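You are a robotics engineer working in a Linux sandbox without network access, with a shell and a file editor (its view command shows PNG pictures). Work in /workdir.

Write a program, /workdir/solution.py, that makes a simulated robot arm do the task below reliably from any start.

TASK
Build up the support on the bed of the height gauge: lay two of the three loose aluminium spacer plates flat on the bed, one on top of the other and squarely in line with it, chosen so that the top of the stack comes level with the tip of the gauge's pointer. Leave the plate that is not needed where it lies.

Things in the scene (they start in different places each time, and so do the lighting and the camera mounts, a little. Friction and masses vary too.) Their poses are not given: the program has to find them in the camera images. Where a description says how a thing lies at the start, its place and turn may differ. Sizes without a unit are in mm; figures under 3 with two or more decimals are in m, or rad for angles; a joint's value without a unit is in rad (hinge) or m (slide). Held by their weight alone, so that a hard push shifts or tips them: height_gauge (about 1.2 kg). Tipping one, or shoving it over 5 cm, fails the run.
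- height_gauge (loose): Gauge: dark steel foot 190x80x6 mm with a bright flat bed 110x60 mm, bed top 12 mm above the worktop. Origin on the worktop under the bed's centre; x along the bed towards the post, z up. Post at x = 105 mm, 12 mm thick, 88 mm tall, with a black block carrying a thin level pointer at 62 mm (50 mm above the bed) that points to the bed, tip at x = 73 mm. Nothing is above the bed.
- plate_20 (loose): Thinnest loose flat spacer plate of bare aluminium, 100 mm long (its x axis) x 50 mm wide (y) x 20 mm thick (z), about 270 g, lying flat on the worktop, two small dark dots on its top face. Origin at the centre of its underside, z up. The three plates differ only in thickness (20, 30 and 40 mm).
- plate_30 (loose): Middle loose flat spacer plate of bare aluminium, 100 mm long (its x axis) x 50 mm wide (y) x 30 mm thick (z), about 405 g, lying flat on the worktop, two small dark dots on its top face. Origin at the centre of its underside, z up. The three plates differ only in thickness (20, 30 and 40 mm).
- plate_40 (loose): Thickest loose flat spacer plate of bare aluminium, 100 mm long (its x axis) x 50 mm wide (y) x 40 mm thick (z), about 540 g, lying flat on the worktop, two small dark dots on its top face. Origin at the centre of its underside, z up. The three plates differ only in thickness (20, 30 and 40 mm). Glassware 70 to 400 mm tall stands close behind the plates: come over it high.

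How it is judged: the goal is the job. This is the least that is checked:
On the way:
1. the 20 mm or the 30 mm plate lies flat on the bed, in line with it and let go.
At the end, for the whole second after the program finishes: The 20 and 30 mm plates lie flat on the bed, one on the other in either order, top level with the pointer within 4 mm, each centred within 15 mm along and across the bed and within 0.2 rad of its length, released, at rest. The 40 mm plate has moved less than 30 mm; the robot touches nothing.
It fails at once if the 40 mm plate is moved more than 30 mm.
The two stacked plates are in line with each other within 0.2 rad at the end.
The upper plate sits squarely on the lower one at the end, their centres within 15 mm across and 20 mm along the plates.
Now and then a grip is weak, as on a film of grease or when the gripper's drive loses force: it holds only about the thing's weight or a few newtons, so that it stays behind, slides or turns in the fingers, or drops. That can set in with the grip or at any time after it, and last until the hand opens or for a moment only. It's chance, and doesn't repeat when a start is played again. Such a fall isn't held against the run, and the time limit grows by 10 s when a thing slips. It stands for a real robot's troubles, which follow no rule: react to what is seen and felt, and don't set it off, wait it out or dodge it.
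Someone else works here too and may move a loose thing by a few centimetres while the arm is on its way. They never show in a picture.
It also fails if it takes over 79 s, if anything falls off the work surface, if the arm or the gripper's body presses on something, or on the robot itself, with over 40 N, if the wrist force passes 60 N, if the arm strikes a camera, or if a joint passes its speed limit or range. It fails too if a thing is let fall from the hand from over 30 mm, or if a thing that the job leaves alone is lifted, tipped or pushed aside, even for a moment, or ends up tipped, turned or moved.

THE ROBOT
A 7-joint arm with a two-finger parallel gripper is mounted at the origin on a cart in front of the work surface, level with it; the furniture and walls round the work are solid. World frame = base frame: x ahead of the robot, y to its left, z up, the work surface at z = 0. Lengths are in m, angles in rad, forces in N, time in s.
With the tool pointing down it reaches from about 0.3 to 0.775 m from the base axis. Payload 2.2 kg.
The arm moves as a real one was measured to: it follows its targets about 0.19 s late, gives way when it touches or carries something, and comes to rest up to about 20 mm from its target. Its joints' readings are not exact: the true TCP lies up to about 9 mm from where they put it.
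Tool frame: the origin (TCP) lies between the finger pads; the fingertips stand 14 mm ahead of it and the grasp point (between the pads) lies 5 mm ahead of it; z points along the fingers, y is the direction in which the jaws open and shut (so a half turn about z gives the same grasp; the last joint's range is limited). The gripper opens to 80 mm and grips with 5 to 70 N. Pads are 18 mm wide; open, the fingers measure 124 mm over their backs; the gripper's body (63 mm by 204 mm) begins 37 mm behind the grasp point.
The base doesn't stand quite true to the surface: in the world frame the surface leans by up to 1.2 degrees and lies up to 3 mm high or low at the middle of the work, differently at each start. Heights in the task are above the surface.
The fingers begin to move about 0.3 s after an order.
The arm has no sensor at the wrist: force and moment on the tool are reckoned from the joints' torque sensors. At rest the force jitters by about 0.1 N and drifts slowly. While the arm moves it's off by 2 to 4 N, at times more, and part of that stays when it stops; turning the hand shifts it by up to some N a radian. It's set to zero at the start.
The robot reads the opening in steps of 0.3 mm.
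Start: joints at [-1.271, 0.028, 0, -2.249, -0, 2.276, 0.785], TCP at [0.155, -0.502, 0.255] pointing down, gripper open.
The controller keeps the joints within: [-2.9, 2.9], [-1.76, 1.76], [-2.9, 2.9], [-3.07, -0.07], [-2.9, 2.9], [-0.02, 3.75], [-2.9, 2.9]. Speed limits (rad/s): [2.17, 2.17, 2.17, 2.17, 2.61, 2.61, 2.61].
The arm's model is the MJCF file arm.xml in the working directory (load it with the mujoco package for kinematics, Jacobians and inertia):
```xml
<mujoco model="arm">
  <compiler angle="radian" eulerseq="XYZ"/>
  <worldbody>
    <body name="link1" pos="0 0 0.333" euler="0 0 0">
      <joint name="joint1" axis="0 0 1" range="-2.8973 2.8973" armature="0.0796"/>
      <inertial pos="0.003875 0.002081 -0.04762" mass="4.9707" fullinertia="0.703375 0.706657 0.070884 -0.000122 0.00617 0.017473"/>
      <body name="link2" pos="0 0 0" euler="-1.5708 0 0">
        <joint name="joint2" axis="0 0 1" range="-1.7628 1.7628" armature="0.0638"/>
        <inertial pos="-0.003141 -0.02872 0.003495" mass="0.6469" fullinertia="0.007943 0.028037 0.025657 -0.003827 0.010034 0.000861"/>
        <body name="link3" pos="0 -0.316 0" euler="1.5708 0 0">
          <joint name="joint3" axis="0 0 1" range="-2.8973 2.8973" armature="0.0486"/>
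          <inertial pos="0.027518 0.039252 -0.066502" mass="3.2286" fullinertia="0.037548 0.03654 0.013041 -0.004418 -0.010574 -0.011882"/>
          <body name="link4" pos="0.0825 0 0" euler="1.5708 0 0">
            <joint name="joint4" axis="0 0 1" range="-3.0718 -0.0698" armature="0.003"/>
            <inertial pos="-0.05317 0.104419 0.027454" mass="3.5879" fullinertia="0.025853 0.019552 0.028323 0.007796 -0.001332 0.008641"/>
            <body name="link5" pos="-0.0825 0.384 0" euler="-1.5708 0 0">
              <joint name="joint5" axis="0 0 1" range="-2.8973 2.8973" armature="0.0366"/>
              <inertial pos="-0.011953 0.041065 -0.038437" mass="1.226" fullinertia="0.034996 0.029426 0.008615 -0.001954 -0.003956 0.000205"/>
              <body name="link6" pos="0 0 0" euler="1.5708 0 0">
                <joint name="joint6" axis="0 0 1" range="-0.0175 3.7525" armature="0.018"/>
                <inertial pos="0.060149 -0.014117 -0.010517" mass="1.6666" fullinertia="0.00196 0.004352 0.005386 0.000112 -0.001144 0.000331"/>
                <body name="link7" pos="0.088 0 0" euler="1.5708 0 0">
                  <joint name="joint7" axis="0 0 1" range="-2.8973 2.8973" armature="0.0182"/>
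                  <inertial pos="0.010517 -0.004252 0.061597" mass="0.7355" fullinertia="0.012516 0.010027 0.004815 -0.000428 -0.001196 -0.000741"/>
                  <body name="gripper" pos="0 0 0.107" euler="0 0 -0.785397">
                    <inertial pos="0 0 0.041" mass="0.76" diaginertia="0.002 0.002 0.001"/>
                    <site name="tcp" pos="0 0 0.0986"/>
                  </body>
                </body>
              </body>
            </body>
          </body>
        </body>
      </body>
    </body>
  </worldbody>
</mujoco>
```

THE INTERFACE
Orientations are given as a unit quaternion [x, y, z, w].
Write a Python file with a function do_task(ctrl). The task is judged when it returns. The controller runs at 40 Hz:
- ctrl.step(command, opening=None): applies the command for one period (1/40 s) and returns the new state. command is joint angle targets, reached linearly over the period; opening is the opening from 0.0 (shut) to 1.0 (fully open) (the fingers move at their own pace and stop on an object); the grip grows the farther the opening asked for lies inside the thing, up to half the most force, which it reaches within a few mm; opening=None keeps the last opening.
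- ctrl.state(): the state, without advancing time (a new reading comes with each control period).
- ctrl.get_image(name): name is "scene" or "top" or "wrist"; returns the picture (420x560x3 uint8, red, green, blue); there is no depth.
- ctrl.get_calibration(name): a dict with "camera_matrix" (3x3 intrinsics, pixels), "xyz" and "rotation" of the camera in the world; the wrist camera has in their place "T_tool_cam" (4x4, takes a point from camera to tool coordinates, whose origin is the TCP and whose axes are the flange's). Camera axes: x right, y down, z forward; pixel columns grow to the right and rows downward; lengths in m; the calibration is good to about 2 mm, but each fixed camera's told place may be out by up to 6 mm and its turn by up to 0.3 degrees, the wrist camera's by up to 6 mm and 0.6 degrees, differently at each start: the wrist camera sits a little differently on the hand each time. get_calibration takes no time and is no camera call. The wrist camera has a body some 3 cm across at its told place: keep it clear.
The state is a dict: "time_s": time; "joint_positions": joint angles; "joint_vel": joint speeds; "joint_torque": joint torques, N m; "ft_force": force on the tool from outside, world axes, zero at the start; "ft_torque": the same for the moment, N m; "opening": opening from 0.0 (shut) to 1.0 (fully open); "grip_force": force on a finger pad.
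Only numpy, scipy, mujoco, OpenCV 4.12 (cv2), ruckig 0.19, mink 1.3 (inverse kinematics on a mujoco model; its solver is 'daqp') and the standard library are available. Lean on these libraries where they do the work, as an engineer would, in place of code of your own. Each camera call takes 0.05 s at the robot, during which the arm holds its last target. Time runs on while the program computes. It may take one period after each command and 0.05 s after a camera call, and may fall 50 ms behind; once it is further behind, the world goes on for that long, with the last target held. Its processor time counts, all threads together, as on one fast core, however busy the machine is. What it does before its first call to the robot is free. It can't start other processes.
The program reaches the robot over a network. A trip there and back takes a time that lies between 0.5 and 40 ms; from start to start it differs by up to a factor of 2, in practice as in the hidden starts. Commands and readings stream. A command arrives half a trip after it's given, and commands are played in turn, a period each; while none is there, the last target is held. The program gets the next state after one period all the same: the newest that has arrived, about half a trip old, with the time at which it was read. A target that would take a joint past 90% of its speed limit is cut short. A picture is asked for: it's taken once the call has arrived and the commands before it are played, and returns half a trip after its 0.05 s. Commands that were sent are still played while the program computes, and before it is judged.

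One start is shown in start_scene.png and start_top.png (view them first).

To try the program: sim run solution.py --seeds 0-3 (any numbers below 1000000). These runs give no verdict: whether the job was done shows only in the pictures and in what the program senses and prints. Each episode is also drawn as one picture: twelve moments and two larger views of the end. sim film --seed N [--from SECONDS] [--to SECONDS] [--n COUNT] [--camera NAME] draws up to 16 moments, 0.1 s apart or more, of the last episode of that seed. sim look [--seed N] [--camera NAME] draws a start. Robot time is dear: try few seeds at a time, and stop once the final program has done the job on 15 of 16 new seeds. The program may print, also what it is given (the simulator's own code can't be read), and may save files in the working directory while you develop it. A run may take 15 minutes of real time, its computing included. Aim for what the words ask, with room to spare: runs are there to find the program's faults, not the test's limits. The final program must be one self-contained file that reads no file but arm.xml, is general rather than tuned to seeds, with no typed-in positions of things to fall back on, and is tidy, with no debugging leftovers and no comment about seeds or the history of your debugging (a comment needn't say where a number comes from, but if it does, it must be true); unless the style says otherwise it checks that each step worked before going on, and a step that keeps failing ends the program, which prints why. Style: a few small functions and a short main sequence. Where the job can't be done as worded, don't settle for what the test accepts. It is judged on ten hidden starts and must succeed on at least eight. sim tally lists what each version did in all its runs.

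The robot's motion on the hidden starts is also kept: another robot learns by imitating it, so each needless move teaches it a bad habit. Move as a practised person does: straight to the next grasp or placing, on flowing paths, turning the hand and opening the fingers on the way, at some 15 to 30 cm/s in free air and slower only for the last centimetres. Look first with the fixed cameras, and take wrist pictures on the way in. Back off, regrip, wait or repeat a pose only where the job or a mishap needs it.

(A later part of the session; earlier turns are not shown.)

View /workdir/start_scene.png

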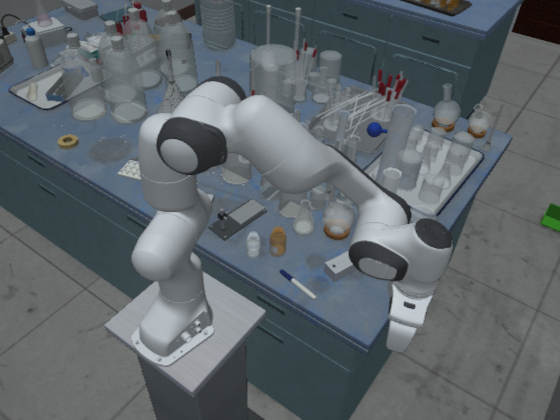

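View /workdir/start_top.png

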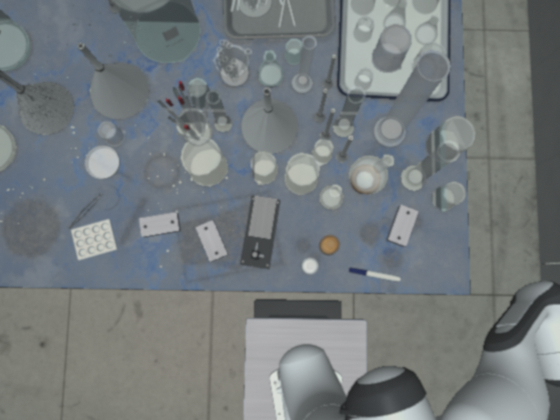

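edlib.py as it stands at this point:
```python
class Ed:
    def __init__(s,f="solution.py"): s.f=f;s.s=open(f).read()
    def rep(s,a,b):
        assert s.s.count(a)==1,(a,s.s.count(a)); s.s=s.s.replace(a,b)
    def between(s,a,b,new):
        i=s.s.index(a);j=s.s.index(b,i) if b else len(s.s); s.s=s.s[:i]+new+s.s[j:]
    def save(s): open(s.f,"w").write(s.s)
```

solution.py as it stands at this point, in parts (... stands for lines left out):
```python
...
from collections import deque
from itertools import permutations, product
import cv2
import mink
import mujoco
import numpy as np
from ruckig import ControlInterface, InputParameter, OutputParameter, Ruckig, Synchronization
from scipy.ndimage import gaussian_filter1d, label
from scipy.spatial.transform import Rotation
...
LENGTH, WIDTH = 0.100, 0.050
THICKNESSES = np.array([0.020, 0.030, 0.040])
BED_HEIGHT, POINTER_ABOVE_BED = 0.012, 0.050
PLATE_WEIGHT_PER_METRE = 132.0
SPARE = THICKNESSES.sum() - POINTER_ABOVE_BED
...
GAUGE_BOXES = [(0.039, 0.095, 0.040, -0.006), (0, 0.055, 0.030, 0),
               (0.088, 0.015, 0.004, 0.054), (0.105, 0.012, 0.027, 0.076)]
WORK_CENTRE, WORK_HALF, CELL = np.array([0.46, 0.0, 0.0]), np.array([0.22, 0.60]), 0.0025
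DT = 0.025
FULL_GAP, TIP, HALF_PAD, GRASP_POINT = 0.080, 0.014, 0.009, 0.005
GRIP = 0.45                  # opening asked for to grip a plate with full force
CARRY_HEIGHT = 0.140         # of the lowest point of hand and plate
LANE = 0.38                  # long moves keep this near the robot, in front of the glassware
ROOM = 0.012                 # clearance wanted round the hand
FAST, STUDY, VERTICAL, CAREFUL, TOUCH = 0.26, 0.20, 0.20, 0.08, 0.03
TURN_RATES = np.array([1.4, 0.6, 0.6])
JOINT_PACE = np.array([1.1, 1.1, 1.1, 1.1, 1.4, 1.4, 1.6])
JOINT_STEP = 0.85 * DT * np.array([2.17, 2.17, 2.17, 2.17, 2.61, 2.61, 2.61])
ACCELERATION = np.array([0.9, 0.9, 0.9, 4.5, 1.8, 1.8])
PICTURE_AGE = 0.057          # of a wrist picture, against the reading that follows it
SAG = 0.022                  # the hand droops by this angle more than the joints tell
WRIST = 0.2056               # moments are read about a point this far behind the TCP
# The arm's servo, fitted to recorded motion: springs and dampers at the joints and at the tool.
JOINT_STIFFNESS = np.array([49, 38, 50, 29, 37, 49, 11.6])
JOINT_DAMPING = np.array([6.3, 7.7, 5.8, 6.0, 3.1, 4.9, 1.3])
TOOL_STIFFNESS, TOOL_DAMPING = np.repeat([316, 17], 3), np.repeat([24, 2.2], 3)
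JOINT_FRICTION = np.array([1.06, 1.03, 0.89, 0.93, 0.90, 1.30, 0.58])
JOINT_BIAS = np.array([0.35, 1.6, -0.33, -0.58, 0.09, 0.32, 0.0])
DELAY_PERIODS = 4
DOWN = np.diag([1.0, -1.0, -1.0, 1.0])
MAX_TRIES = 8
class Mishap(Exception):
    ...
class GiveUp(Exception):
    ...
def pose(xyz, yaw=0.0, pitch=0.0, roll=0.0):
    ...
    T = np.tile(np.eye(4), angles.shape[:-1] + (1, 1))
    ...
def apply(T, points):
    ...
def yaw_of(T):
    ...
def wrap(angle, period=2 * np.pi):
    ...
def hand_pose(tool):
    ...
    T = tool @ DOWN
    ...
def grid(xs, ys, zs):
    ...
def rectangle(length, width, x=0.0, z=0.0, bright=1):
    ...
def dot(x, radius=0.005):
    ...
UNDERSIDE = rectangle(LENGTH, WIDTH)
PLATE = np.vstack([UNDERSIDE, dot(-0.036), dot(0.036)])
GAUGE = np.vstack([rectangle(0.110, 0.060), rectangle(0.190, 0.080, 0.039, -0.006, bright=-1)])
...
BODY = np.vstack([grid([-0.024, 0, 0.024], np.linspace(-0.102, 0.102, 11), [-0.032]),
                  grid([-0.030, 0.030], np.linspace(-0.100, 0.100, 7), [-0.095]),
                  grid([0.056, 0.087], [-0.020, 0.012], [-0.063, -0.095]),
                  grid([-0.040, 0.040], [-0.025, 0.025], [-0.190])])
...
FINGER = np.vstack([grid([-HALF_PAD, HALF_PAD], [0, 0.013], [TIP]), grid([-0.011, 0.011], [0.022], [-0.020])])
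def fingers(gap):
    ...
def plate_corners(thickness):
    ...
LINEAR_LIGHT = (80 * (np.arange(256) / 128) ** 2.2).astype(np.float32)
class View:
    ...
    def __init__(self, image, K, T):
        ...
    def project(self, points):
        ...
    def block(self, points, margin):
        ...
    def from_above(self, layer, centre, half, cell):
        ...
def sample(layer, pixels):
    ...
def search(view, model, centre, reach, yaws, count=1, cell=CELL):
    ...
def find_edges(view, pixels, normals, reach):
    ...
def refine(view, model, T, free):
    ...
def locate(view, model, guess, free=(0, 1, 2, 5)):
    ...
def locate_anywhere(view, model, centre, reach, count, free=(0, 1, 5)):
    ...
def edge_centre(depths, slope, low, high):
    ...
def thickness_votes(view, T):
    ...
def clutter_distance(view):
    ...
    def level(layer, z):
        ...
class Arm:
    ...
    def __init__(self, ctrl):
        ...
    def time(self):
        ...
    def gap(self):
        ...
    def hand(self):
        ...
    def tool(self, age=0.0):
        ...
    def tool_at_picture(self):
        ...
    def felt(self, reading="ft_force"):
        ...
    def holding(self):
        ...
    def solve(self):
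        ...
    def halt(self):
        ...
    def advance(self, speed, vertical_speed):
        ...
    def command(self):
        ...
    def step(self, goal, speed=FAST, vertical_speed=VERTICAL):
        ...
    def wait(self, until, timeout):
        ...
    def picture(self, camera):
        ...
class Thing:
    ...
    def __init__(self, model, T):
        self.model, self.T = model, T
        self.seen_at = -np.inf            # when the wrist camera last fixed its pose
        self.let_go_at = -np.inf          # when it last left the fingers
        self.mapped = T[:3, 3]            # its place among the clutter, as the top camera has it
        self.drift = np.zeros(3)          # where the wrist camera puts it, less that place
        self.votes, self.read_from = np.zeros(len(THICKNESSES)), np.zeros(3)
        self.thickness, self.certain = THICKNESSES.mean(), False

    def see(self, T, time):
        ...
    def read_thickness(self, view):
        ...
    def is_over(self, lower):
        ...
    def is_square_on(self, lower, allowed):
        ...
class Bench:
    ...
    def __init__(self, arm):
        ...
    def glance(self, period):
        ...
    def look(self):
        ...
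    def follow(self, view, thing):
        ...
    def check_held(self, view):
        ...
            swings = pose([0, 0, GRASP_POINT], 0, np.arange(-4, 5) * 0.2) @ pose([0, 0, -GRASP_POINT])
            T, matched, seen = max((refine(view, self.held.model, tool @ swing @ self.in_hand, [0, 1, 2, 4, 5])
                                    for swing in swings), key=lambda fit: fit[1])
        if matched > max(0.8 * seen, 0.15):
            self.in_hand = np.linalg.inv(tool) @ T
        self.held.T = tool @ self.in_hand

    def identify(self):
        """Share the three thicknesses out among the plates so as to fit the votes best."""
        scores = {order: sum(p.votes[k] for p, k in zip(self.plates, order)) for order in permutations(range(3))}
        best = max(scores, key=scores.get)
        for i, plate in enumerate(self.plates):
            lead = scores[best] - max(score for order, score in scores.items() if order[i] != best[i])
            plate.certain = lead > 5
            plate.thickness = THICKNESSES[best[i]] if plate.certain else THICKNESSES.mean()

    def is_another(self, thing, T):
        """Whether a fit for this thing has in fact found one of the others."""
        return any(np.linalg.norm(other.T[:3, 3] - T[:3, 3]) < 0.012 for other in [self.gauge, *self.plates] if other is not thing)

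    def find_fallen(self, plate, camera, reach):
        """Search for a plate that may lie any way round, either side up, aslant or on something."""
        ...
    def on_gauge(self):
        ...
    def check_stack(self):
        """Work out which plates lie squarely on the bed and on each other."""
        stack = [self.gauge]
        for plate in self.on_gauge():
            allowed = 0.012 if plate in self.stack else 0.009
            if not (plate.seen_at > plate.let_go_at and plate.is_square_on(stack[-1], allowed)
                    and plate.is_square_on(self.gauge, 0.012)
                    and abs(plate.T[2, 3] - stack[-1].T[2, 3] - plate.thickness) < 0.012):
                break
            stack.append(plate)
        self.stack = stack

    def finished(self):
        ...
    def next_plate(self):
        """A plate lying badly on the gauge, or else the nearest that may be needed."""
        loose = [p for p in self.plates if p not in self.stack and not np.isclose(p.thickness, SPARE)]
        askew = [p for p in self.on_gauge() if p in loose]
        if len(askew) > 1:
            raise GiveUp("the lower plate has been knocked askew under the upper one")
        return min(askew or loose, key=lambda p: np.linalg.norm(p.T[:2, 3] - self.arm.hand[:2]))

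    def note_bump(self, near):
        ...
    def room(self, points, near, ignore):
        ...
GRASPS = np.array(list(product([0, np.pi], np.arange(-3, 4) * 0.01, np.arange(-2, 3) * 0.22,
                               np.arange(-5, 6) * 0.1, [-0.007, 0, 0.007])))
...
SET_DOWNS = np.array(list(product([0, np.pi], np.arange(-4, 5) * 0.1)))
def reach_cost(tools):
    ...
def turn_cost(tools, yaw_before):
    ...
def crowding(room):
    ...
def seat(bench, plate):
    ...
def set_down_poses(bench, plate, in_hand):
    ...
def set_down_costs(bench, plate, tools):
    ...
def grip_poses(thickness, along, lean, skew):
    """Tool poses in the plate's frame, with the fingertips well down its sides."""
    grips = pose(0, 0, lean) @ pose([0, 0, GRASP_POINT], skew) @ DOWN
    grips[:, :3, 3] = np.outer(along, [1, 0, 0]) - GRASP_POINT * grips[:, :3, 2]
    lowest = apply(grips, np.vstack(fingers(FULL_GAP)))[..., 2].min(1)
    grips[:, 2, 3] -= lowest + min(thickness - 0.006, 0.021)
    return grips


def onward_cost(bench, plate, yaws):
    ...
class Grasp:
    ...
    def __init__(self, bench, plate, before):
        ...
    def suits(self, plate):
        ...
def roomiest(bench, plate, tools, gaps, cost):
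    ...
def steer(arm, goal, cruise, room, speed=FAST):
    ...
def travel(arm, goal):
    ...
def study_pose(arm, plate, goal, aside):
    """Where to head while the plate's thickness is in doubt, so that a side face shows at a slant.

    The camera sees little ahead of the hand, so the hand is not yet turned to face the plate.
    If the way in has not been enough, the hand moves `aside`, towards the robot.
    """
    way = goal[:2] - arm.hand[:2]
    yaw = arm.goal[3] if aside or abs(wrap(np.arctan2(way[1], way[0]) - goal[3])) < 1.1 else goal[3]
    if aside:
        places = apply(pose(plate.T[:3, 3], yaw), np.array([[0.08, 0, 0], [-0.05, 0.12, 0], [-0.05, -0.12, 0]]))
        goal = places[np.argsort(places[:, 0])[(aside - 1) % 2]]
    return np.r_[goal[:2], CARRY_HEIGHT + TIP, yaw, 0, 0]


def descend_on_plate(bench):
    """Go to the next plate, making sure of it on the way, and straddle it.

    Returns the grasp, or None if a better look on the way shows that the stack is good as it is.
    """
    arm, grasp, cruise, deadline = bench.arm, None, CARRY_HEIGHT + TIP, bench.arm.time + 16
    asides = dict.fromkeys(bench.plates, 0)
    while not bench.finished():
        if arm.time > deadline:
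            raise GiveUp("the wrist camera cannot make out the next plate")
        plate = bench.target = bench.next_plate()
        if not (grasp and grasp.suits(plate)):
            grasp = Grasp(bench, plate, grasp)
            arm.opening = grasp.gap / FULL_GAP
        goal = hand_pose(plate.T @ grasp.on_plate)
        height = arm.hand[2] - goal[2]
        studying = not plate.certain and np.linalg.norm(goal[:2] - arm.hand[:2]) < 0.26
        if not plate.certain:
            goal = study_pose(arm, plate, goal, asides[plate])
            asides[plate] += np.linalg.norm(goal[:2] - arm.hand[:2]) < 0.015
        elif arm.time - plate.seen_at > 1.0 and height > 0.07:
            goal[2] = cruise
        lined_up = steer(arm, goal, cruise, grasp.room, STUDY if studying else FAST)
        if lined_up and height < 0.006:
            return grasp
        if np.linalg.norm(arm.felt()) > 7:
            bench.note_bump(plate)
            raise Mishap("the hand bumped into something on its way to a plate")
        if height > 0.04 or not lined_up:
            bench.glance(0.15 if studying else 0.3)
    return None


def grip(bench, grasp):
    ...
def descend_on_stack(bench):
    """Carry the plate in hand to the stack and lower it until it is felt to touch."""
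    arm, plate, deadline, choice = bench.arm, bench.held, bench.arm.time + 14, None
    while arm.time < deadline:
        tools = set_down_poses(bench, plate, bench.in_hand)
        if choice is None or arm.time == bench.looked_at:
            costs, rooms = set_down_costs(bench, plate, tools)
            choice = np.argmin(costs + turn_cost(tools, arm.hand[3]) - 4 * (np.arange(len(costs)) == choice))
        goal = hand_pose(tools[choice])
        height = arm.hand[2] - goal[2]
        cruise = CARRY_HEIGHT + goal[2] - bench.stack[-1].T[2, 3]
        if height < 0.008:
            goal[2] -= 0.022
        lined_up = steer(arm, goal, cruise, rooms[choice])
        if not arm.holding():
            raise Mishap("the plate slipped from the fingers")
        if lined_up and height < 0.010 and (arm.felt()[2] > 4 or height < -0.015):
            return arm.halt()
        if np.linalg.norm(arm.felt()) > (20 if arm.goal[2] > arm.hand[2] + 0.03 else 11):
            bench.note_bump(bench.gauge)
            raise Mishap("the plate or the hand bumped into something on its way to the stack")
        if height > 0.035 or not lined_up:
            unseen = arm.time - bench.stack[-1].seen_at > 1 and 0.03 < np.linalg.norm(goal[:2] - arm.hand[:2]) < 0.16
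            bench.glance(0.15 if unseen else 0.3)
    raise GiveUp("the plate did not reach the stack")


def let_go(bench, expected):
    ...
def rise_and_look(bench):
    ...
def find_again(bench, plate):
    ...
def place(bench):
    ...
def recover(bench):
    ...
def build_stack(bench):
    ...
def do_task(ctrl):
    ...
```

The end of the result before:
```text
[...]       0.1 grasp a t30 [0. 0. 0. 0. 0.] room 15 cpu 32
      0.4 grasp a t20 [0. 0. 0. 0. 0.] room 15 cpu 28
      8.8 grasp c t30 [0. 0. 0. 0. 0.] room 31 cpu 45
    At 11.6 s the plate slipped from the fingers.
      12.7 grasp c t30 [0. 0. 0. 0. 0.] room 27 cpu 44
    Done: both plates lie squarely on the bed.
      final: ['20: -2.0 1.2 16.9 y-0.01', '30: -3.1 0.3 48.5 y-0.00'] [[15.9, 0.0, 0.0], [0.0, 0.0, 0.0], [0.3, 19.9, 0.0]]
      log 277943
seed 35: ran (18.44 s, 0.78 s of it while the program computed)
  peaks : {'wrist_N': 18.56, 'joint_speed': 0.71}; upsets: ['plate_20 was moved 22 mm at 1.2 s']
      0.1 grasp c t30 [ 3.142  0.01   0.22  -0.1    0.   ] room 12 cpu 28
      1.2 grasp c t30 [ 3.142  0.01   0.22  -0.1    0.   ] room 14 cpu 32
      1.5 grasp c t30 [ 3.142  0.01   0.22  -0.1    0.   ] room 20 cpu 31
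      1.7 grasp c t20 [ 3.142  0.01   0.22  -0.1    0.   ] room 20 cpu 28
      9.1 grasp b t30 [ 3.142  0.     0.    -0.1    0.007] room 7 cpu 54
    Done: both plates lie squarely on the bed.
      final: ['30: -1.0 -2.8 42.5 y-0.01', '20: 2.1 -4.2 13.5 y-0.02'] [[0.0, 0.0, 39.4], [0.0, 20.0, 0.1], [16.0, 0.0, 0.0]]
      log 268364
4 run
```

```bash
cd /workdir && cut -c1-220 data/run289868.txt; sed -n '/rise_and/,$p' data/run277943.txt | cut -c1-200 | head -30; python pl.py 289868
```

View /workdir/a.png

```text
0.38 z251 | a 381.5 -274.7 40.7 y0.04 [0.  0.  7.1]
0.75 z251 | a 381.1 -273.4 41.9 y0.04 [ 0.   0.  14.8]
1.11 z251 | a 378.9 -273.9 39.8 y0.06 [ 0.   0.  22.4]
1.48 z251 | a 378.1 -271.7 39.8 y0.06 [ 0.   0.  22.4]
1.86 z251 | a 375.2 -273.4 40.6 y0.07 [ 0.   0.  22.4]
2.23 z241
2.46 z224
2.70 z206
2.93 z186 | b 439.4 150.4 24.8 y1.65 [0. 0. 0.]
3.17 z169 | b 438.2 150.2 27.3 y1.65 [0. 0. 0.]
3.40 z160 | b 436.9 150.5 27.8 y1.65 [0. 0. 0.] | c 431.0 298.4 18.4 y1.11 [4. 0. 0.]
3.63 z156 | b 436.3 150.8 28.2 y1.65 [0. 0. 0.] | c 448.7 302.2 17.4 y1.11 [4. 0. 0.]
3.87 z156 | b 436.4 150.6 28.5 y1.65 [0. 0. 0.] | c 448.7 301.8 17.7 y1.11 [4. 0. 0.]
4.08 z155 | b 436.8 149.7 28.7 y1.65 [0. 0. 0.]
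4.31 z154 | b 437.4 149.2 28.1 y1.66 [0. 0. 0.] | c 449.8 302.4 15.0 y1.12 [4. 0. 0.]
4.52 z154 | b 437.5 148.9 28.0 y1.66 [0.  3.9 0. ] | c 449.1 300.6 17.3 y1.12 [8. 0. 0.]
4.90 z154 | b 438.1 149.0 27.5 y1.66 [0.  3.9 0. ] | c 450.7 301.4 15.5 y1.11 [12.  0.  0.]
5.28 z154 | b 439.7 150.3 24.6 y1.65 [0.  3.9 0. ] | c 451.8 298.5 17.3 y1.12 [12.  0.  0.]
5.64 z154 | b 440.9 151.3 27.1 y1.65 [0.  3.9 0. ] | c 453.2 302.8 15.1 y1.11 [12.  0.  0.]
6.03 z154 | b 440.9 154.9 26.9 y1.65 [0.  3.9 0. ]
6.42 z154 | b 439.9 159.0 27.0 y1.66 [0.  3.9 0. ]
6.78 z131 | b 437.3 160.9 27.2 y1.65 [0.  3.9 0. ]
7.17 z82 | b 435.9 161.7 27.2 y1.66 [0.  7.8 1.3]
== descend_on_plate done 7.97 [0.4288 0.1622 0.0267 1.6574 0.22   0.    ] [4.2890e-01 1.6250e-01 2.7800e-02 1.6642e+00 2.1960e-01 1.5000e-03] [ 0.5 -2.5  0.7] 0.9999503105590062 0.0
== grip done 8.64 [0.4288 0.1622 0.0219 1.6575 0.22   0.    ] [ 0.4296  0.1624  0.0222  1.6577  0.221  -0.0019] [ 1.  -2.2  1.2] 0.6185590062111801 34.99848425388336
8.72 z22 | held -3.0 1.1 -5.8 y0.01  p-0.220
9.09 z65 | held -2.7 1.8 -6.0 y-0.01  p-0.220
9.45 z138 | held -3.1 1.0 -5.6 y0.01  p-0.220
9.82 z170 | held -2.9 0.5 -5.7 y0.02  p-0.220
10.20 z172 | c 443.4 311.0 16.4 y1.12 [16.   0.7  0. ] | held -2.1 1.2 -5.8 y0.00  p-0.220
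10.45 z172 | a 367.0 -215.3 56.8 y0.11 [ 3.3  0.  22.4] | held -2.1 1.0 -5.8 y0.01  p-0.220
10.66 z172 | G 563.5 421.6 15.7 y3.00 | held -2.0 1.0 -5.8 y0.01  p-0.220
11.04 z169 | G 565.6 421.5 9.6 y3.00 | c 436.6 310.2 17.9 y1.12 [20.   0.8  0. ] | held -0.9 1.1 -8.6 y0.01  p-0.220
11.43 z112 | G 565.2 422.3 9.1 y3.00 | held -2.0 0.9 -5.7 y0.01  p-0.220
11.81 z82 | G 565.0 422.4 8.9 y3.00 | held -1.9 0.9 -5.8 y0.01  p-0.220
== descend_on_stack done 12.53 [0.566  0.4302 0.0412 3.0972 0.1994 0.4114] [0.566  0.4302 0.0412 3.0972 0.1994 0.4114] [ 0.  -0.4  4.7] 0.6185590062111801 35.0040739774704
13.77 z109 | G 564.8 422.1 9.0 y2.99 | b 569.2 421.8 38.2 y3.01 [0.  7.8 1.3]
== rise_and_look done 13.77 [0.566  0.4302 0.1088 3.0972 0.1994 0.4114] [0.5673 0.4313 0.1045 3.0965 0.2005 0.4133] [ 1.9 -0.3 -1.7] 0.9999503105590062 0.0
14.13 z148 | G 565.5 421.9 9.1 y3.00 | b 570.3 421.1 36.9 y3.01 [0.  7.8 1.3]
14.50 z153 | G 566.6 421.6 9.6 y3.00 | b 571.3 421.2 37.1 y3.01 [0.  7.8 1.3] | c 437.6 311.6 20.5 y1.12 [24.   0.8  0. ]
14.86 z154 | G 566.3 421.4 10.4 y2.99 | b 572.0 420.6 41.4 y3.00 [0.  7.8 1.3] | c 439.3 311.6 22.4 y1.12 [27.9  0.8  0. ]
15.22 z154 | G 568.5 420.6 9.9 y2.99 | b 576.0 420.8 36.7 y3.00 [0.  7.8 1.3] | c 441.4 310.5 22.5 y1.12 [27.9  0.8  0. ]
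15.57 z154 | G 572.1 418.3 17.7 y2.99 | b 578.7 419.8 35.8 y2.99 [0.  7.8 1.3] | c 443.7 308.6 17.6 y1.12 [27.9  0.8  0. ]
15.94 z136 | G 573.6 414.2 16.2 y2.99 | b 580.3 416.6 36.4 y2.98 [0.  7.8 1.3] | c 444.8 306.4 19.6 y1.11 [27.9  0.8  0. ]
16.30 z74 | c 446.9 305.9 19.5 y1.12 [27.9  0.8  0. ]
== descend_on_plate done 16.77 [ 0.4272  0.2812  0.0317  0.8979 -0.4306  0.0933] [ 0.4287  0.279   0.0333  0.8857 -0.43    0.0939] [-0.5 -3.2 -1.2] 0.9999503105590062 0.0
== grip done 17.43 [ 0.4273  0.2812  0.027   0.898  -0.4306  0.0933] [ 0.4278  0.2807  0.0269  0.8975 -0.4301  0.0913] [-1.1 -4.5 -1.9] 0.634583850931677 33.571983949841524
17.52 z27 | held 27.8 -2.6 20.3 y-0.13  p0.439
17.88 z75 | held 26.5 -2.6 21.6 y-0.14  p0.439
18.24 z141 | held 26.8 -2.6 21.4 y-0.14  p0.439
18.48 z164 | b 580.7 417.6 39.2 y2.99 [0.  7.8 1.3] | held 26.7 -2.6 21.6 y-0.14  p0.439
18.87 z167 | b 583.9 418.9 36.3 y2.98 [0.  7.8 1.3] | held 26.6 -2.5 21.5 y-0.13  p0.439
19.25 z168 | b 583.2 422.0 34.6 y3.00 [0.  7.8 1.3] | held 26.6 -2.5 21.6 y-0.14  p0.439
19.62 z168 | held 26.7 -2.4 21.7 y-0.14  p0.439
20.00 z131 | held 27.0 -2.4 21.7 y-0.14  p0.439
20.36 z98 | held 26.7 -2.3 21.9 y-0.13  p0.439
== descend_on_stack done 20.91 [ 0.5478  0.4289  0.0696 -0.3079 -0.4338  0.0983] [ 0.5478  0.4289  0.0696 -0.3079 -0.4338  0.0983] [-3.7 -1.6  2.7] 0.634583850931677 33.39209182360946
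21.94 z132 | c 584.0 422.6 66.8 y3.01 [27.9  0.8  0. ]
== rise_and_look done 21.94 [ 0.5478  0.4289  0.1323 -0.3079 -0.4338  0.0983] [ 0.5494  0.43    0.13   -0.3075 -0.4363  0.0955] [-3.4 -0.8 -1.5] 0.9102111801242234 0.0
22.30 z131 | c 583.8 423.3 68.2 y3.01 [27.9  0.8  0. ]
== descend_on_plate done 23.05 [ 0.5536  0.4345  0.0784 -0.2456 -0.4376  0.0469] [ 0.553   0.4335  0.0799 -0.2458 -0.4364  0.0466] [-2.9 -2.3 -1. ] 0.9999503105590062 0.0
== grip done 23.73 [ 0.5536  0.4345  0.0733 -0.2456 -0.4376  0.047 ] [ 0.5542  0.4361  0.073  -0.2454 -0.4392  0.0511] [-2.8 -2.4 -1. ] 0.6121490683229813 35.01419295277287
23.81 z73 | held 27.6 1.0 24.3 y-0.01  p0.426
24.17 z104 | held 26.6 1.0 25.8 y-0.01  p0.426
== descend_on_stack done 24.92 [ 0.5439  0.4248  0.0732 -0.1646 -0.4248  0.03  ] [ 0.5439  0.4248  0.0732 -0.1646 -0.4248  0.03  ] [-4.3 -3.8  7.1] 0.6089440993788819 35.120935485010705
25.95 z135 | c 582.0 421.0 61.5 y3.00 [27.9  0.8  0. ]
== rise_and_look done 25.95 [ 0.5439  0.4248  0.1353 -0.1646 -0.4248  0.03  ] [ 0.5458  0.4243  0.1336 -0.1699 -0.4283  0.0286] [-1.7 -2.5 -1.2] 0.9005962732919254 0.0
== rise_and_look done 8.80 [ 0.4265  0.3831  0.1049  0.0541 -0.0007 -0.004 ] [ 4.275e-01  3.833e-01  1.019e-01  5.320e-02 -2.000e-04 -6.300e-03] [ 1.2  0.4 -1.4] 0.9005962732919254 0.0
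9.18 z148 | G 428.8 388.3 14.9 y-3.08 | a 432.3 386.1 33.7 y-3.09 [15.9  0.   0. ] | c 359.8 223.3 32.6 y0.32 [ 0.  15.9  0. ]
9.55 z154 | G 430.5 386.6 15.5 y-3.08 | a 432.6 385.5 32.4 y-3.09 [15.9  0.   0. ] | c 360.4 222.9 32.9 y0.31 [ 0.3 19.9  0. ]
9.93 z112 | c 360.9 221.3 31.7 y0.32 [ 0.3 19.9  0. ]
== descend_on_plate done 10.61 [ 0.3609  0.2213  0.0296  0.317  -0.     -0.    ] [ 3.618e-01  2.217e-01  3.170e-02  3.199e-01 -2.000e-04  5.000e-04] [2.1 0.8 1. ] 0.9005962732919254 0.0
== grip done 11.18 [ 0.3609  0.2213  0.0248  0.317  -0.     -0.    ] [ 3.609e-01  2.213e-01  2.510e-02  3.198e-01  9.000e-04 -3.000e-04] [0.3 0.4 2.9] 0.6185590062111801 35.123228430747986
11.26 z25 | held 0.3 -1.9 -7.1 y0.00  p0.000
12.71 z117 | c 361.0 223.5 30.5 y0.32 [ 0.3 19.9  0. ]
== rise_and_look done 12.71 [ 0.3653  0.2235  0.1166  0.318  -0.013   0.0014] [ 3.692e-01  2.256e-01  1.127e-01  3.171e-01 -2.020e-02  1.000e-04] [ 0.5  0.6 -0.9] 0.9005962732919254 0.0
== recover done 12.71 [ 0.3653  0.2235  0.1166  0.318  -0.013   0.0014] [ 3.692e-01  2.256e-01  1.127e-01  3.171e-01 -2.020e-02  1.000e-04] [ 0.5  0.6 -0.9] 0.9005962732919254 0.0
13.07 z134 | c 361.2 222.9 32.0 y0.32 [ 0.3 19.9  0. ]
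13.43 z73 | c 361.0 223.4 33.4 y0.32 [ 0.3 19.9  0. ]
== descend_on_plate done 13.90 [ 0.361   0.2234  0.0314  0.3207 -0.      0.    ] [ 3.617e-01  2.232e-01  3.260e-02  3.191e-01 -1.000e-04 -1.000e-04] [ 1.4  0.3 -0.1] 0.9005962732919254 0.0
== grip done 14.47 [ 0.361   0.2234  0.0265  0.3207 -0.      0.    ] [ 3.608e-01  2.231e-01  2.700e-02  3.200e-01  5.000e-04 -3.000e-04] [ 0.4 -1.   3.7] 0.6185590062111801 35.079495906829834
14.56 z27 | held 0.3 -1.9 -5.2 y0.00  p0.000
14.91 z59 | held 0.3 -1.9 -5.1 y0.00  p0.000
15.28 z132 | held 0.4 -1.9 -5.1 y0.00  p0.000
15.52 z155 | a 433.5 383.2 33.3 y-3.09 [15.9  0.   0. ] | held 0.3 -1.9 -5.1 y0.00  p0.000
15.87 z164 | a 431.0 383.3 33.4 y-3.08 [15.9  0.   0. ] | held 0.4 -1.9 -5.1 y0.00  p-0.000
16.25 z147 | a 431.4 385.4 32.2 y-3.09 [15.9  0.   0. ] | held 0.4 -1.9 -5.1 y0.00  p-0.000
16.60 z98 | held 0.3 -1.9 -5.0 y0.00  p0.000
== descend_on_stack done 17.10 [ 4.298e-01  3.833e-01  6.030e-02  5.980e-02 -9.000e-04  3.000e-04] [ 4.298e-01  3.833e-01  6.030e-02  5.980e-02 -9.000e-04  3.000e-04] [ 3.1  1.7 -1. ] 0.61855900621118
18.10 z125 | c 432.5 386.3 63.8 y-3.08 [ 0.3 19.9  0. ]
== rise_and_look done 18.10 [ 4.298e-01  3.833e-01  1.252e-01  5.980e-02 -9.000e-04  3.000e-04] [ 0.4315  0.3833  0.1214  0.0552 -0.0008 -0.0022] [ 2.1 -0.  -1. ] 0.9005962732919254 0.0
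```

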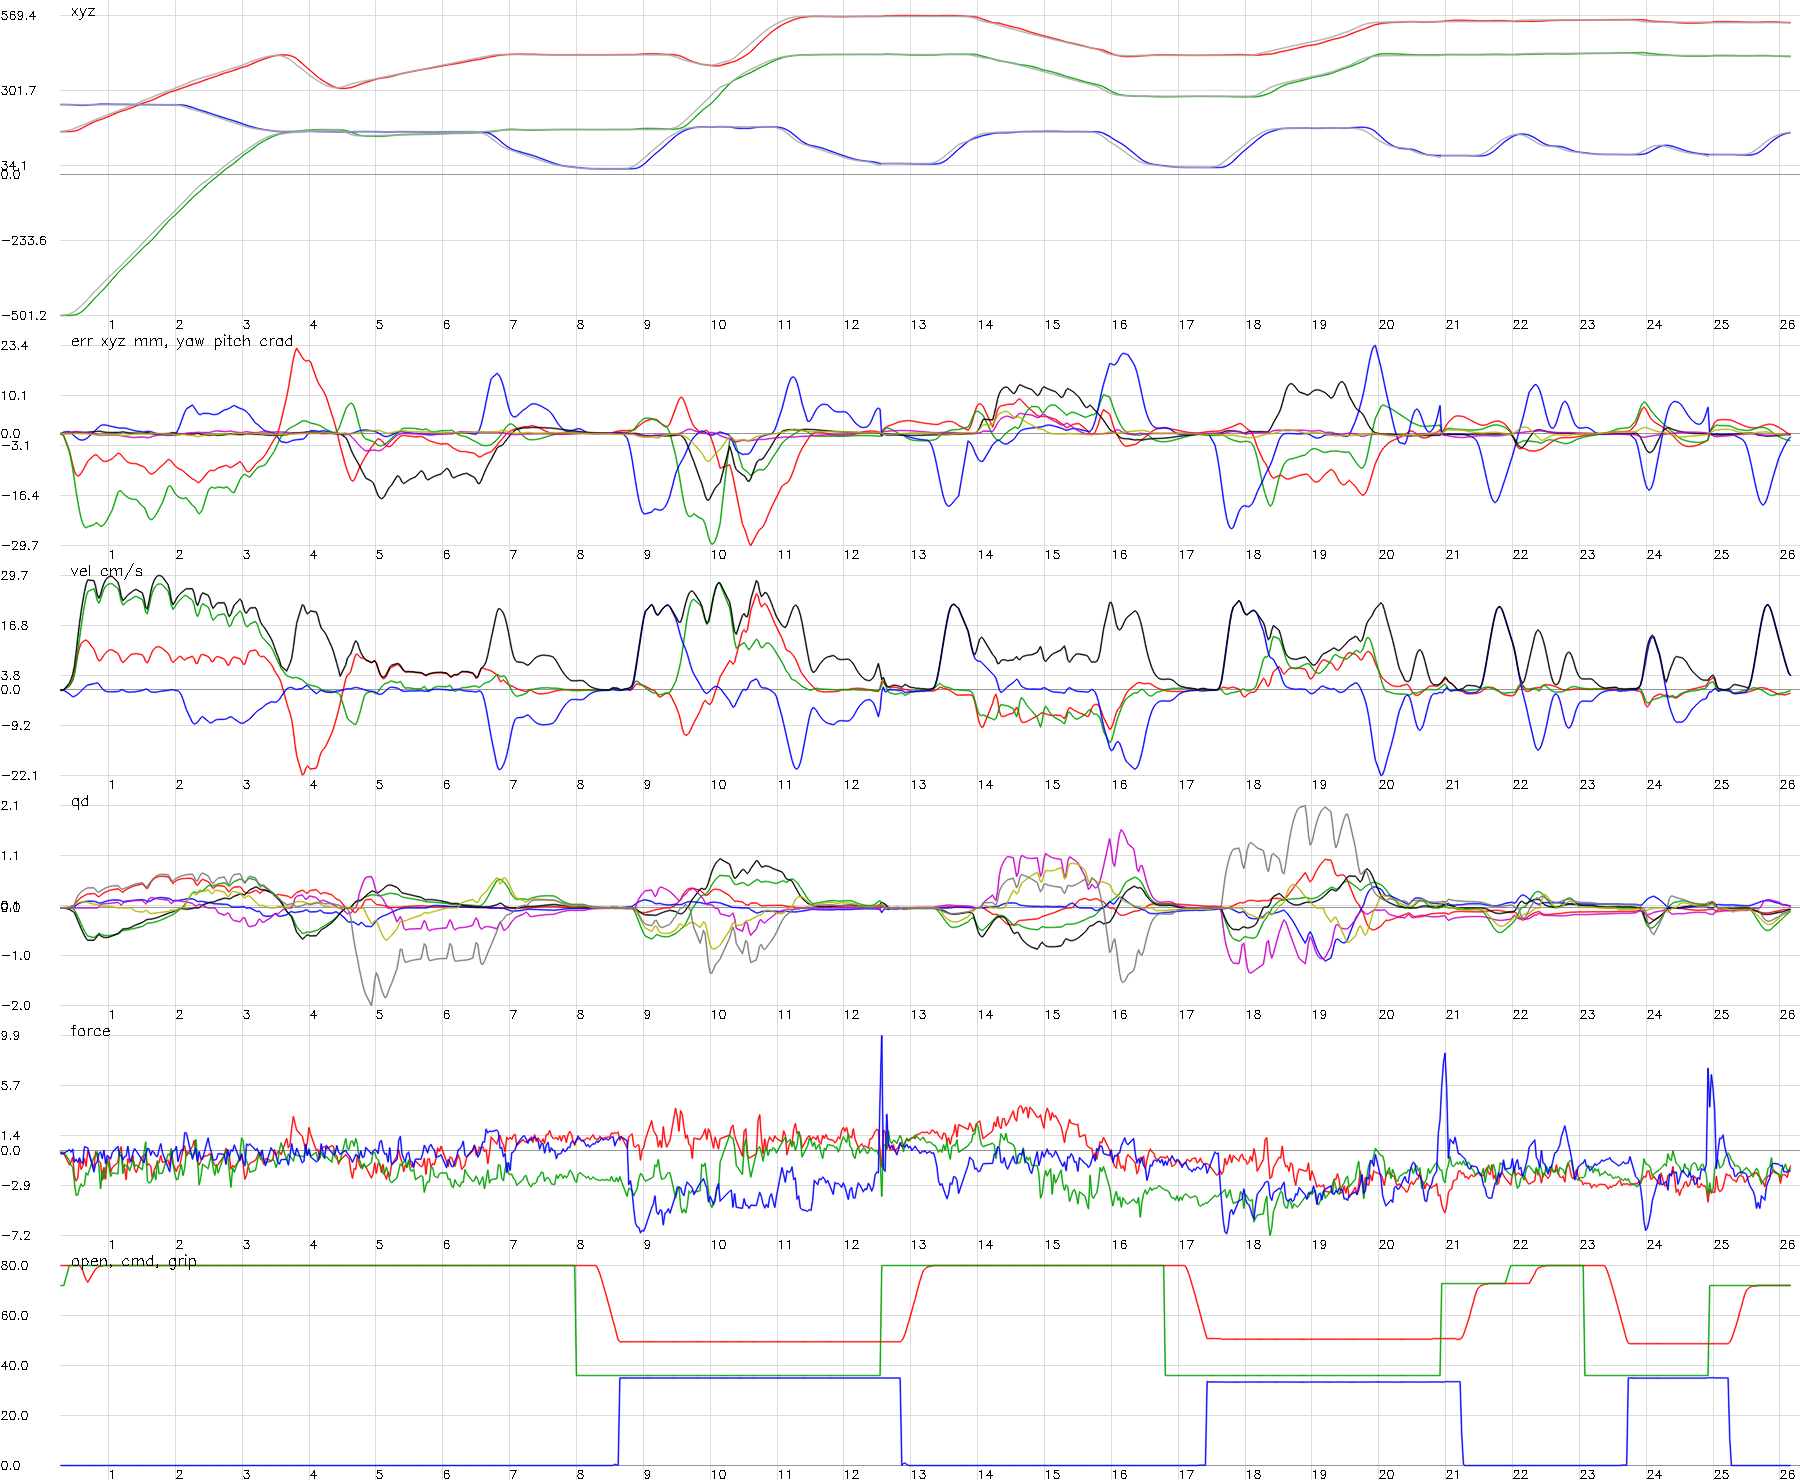

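```bash
cd /workdir && python - <<'E'
from edlib import Ed
e=Ed()
e.between("    def identify(self):","    def is_another",'''    def identify(self):
        """Share the three thicknesses out among the plates in the ways that fit the votes."""
        orders = np.array(list(permutations(range(3))))
        scores = sum(plate.votes[ranks] for plate, ranks in zip(self.plates, orders.T))
        for plate, possible in zip(self.plates, THICKNESSES[orders[scores >= scores.max() - 5].T]):
            spare = np.isclose(possible, SPARE)
            plate.thickness, plate.needed, plate.spare = possible.mean(), not spare.any(), spare.all()

''')
e.rep("self.thickness, self.certain = THICKNESSES.mean(), False","self.thickness, self.needed, self.spare = THICKNESSES.mean(), False, False")
e.rep("not np.isclose(p.thickness, SPARE)","not p.spare")
e.rep("studying = not plate.certain","studying = not plate.needed")
e.rep("if not plate.certain:","if not plate.needed:")
e.rep("while the plate's thickness is in doubt, so","while the plate may yet be the spare one, so")
e.rep("lowest + min(thickness - 0.006, 0.021)","lowest + np.interp(thickness, [0.025, 0.030], [0.014, 0.021])")
e.rep('''                    and plate.is_square_on(self.gauge, 0.012)
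                    and abs(plate.T[2, 3] - stack[-1].T[2, 3] - plate.thickness) < 0.012):''','''                    and plate.is_square_on(self.gauge, 0.012)):''')
e.rep("0.85 * DT * np.array","0.8 * DT * np.array")
e.rep('''        if height < 0.008:
            goal[2] -= 0.022
''','''        if height < 0.008:
            goal[2] -= 0.028
''')
e.rep("if lined_up and height < 0.010 and (arm.felt()[2] > 4 or height < -0.015):","if lined_up and height < 0.015 and (arm.felt()[2] > 4 or height < -0.020):")
e.save()
E
cat > inj.py <<'E'
# dev only: make the fingers lose the plate for a moment, a set time after the n-th grip
_g=grip; _I=dict(n=0,t=None)
def grip(b,g):
    _g(b,g); _I["n"]+=1
    if _I["n"]==NTH: _I["t"]=b.arm.time+AFTER
_d=do_task
def do_task(ctrl):
    class Q:
        def __getattr__(s,n): return getattr(ctrl,n)
        def step(s,c,o):
            t=ctrl.state()["time_s"]
            return ctrl.step(c,OPEN if _I["t"] and 0<t-_I["t"]<LONG else o)
    _d(Q())
E
(cat solution.py dev_tail.py; echo "NTH,AFTER,OPEN,LONG=2,1.2,.66,.4"; cat inj.py) > dev2.py; sim run dev2.py --seeds 36
```

```text
seed 36: ran (20.44 s, 0.55 s of it while the program computed)
  peaks (forces smoothed over 0.04 s; joint_speed as a share of its limit): {'wrist_N': 21.88, 'joint_speed': 0.72}
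  printed:
      0.1 grasp c t30 [3.142 0.    0.    0.    0.   ] room 12 cpu 32
      0.4 grasp c t30 [3.142 0.    0.    0.    0.   ] room 12 cpu 36
      0.6 grasp c t20 [3.142 0.    0.    0.    0.   ] room 10 cpu 32
      7.8 grasp b t30 [3.142 0.    0.    0.    0.   ] room 53 cpu 36
      8.6 grasp b t30 [3.142 0.    0.    0.    0.   ] room 57 cpu 32
    At 12.7 s the plate slipped from the fingers.
    Stopping: a fallen plate is nowhere to be seen lying flat.
      final: ['20: -5.0 5.4 18.2 y0.13'] [[0.0, 0.1, 19.7], [0.0, 4.0, 0.0], [12.0, 0.0, 0.0]]
      log 258567
seed 36 drawn, picture: /workdir/pics/film_58_36.png
1 run
```

View /workdir/pics/film_58_36.png

```bash
cd /workdir && tail -16 data/run258567.txt | cut -c1-200; python pl.py 258567 12 21
```

View /workdir/b.png

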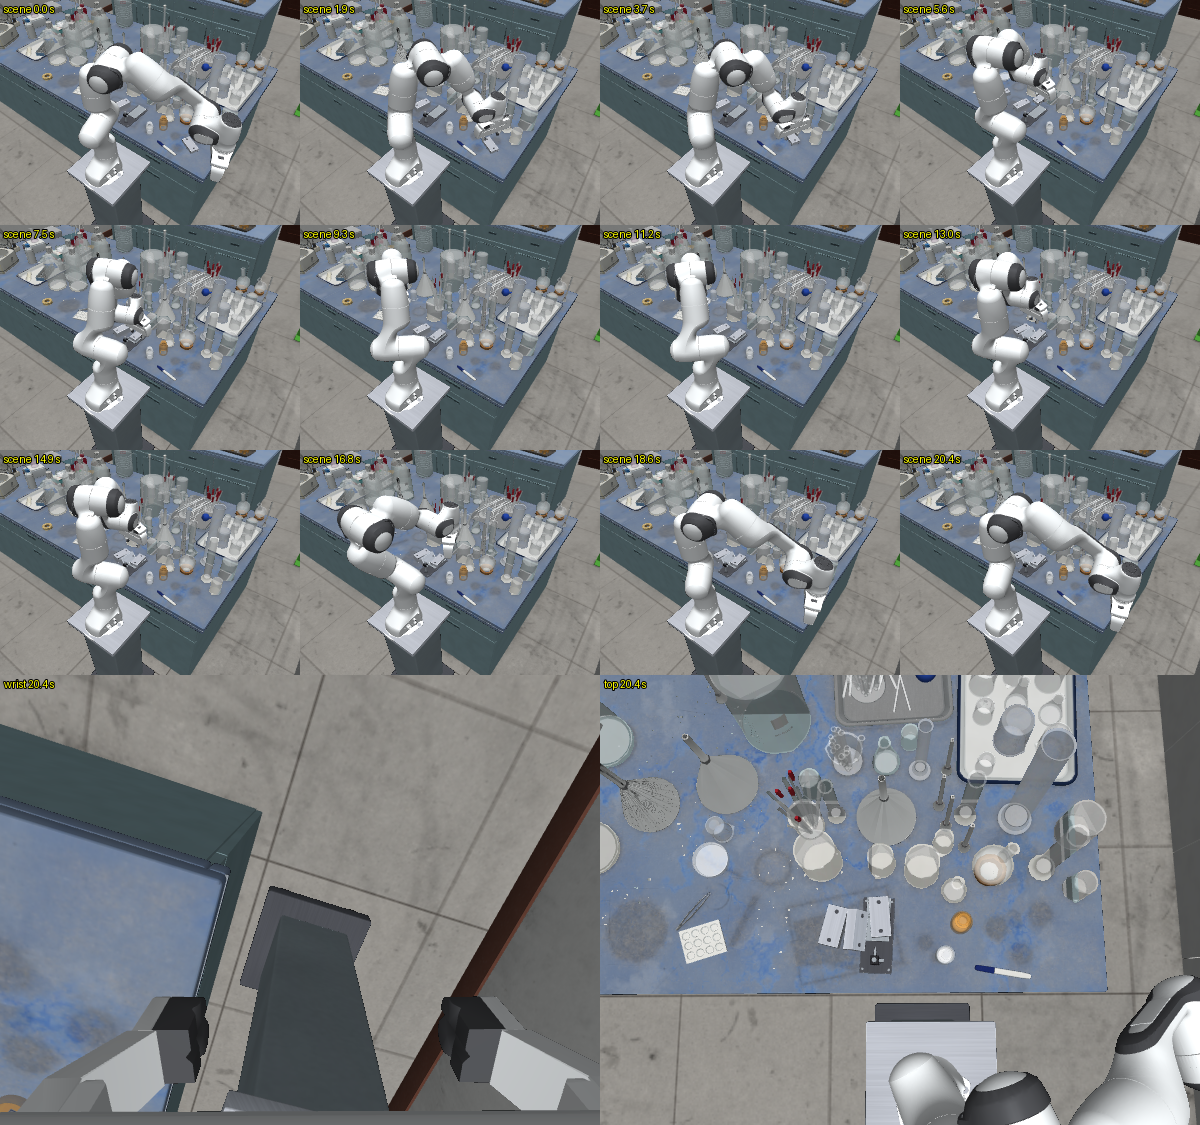

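```text
8.55 z154 | G 407.4 126.3 16.9 y3.08 | a 390.1 235.9 41.5 y2.85 [ 0.   0.  11.9] | b 407.8 425.0 31.4 y2.72 [0. 4. 0.] | c 411.7 123.9 34.2 y3.07 [12.  0.  0.]
8.93 z154 | a 388.2 236.6 42.5 y2.85 [ 0.   0.1 15.8] | b 406.5 427.1 29.3 y2.72 [0. 4. 0.]
9.31 z131 | b 405.5 428.5 30.9 y2.72 [0. 4. 0.]
9.66 z64 | b 404.7 429.1 32.9 y2.72 [0. 4. 0.]
== descend_on_plate done 10.08 [ 0.4047  0.429   0.031  -0.425   0.     -0.    ] [ 0.4043  0.4292  0.0343 -0.4228 -0.0023 -0.0007] [ 0.2  0.8 -0.1] 0.9005962732919254 0.0
== grip done 10.66 [ 0.4047  0.4291  0.026  -0.425   0.     -0.    ] [ 4.051e-01  4.291e-01  2.610e-02 -4.301e-01 -1.000e-03  4.000e-04] [-0.2 -1.5  3.7] 0.6185590062111801 35.12995183467865
10.73 z26 | held -1.5 3.4 -5.7 y-0.00  p0.000
11.09 z69 | held -1.5 3.2 -5.5 y-0.00  p-0.000
11.44 z136 | held -1.5 3.2 -5.5 y-0.00  p-0.000
11.82 z163 | a 388.3 237.9 42.7 y2.85 [ 0.   0.1 19.7] | held -1.5 3.2 -5.5 y-0.00  p-0.000
12.07 z164 | G 408.2 132.1 19.4 y3.06 | a 389.6 239.7 41.7 y2.84 [ 0.   0.1 19.7] | c 409.9 128.1 35.4 y3.06 [12.  0.  0.] | held -1.5 3.2 -5.5 y-0.00  p-0.000
12.43 z164 | c 412.0 127.7 33.7 y3.07 [12.  0.  0.] | held -1.5 3.2 -5.5 y-0.00  p-0.000
13.86 z164 | G 408.9 127.0 15.2 y3.08 | a 391.9 237.3 40.2 y2.87 [ 0.   0.1 19.7] | c 413.6 121.0 33.6 y-3.08 [12.  0.  0.]
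14.21 z164 | G 409.1 126.7 15.3 y3.07 | a 391.9 237.2 40.1 y2.87 [ 0.   0.1 19.7] | c 413.6 121.0 33.8 y-3.08 [12.  0.  0.]
14.57 z164 | G 408.9 126.7 15.3 y3.07 | a 391.9 237.2 40.1 y2.87 [ 0.   0.1 19.7] | c 413.5 120.9 33.6 y-3.08 [12.  0.  0.]
14.94 z164 | G 408.8 126.7 15.1 y3.07 | a 391.9 237.3 40.0 y2.87 [ 0.   0.1 19.7] | c 413.4 121.0 33.4 y-3.08 [12.  0.  0.]
```

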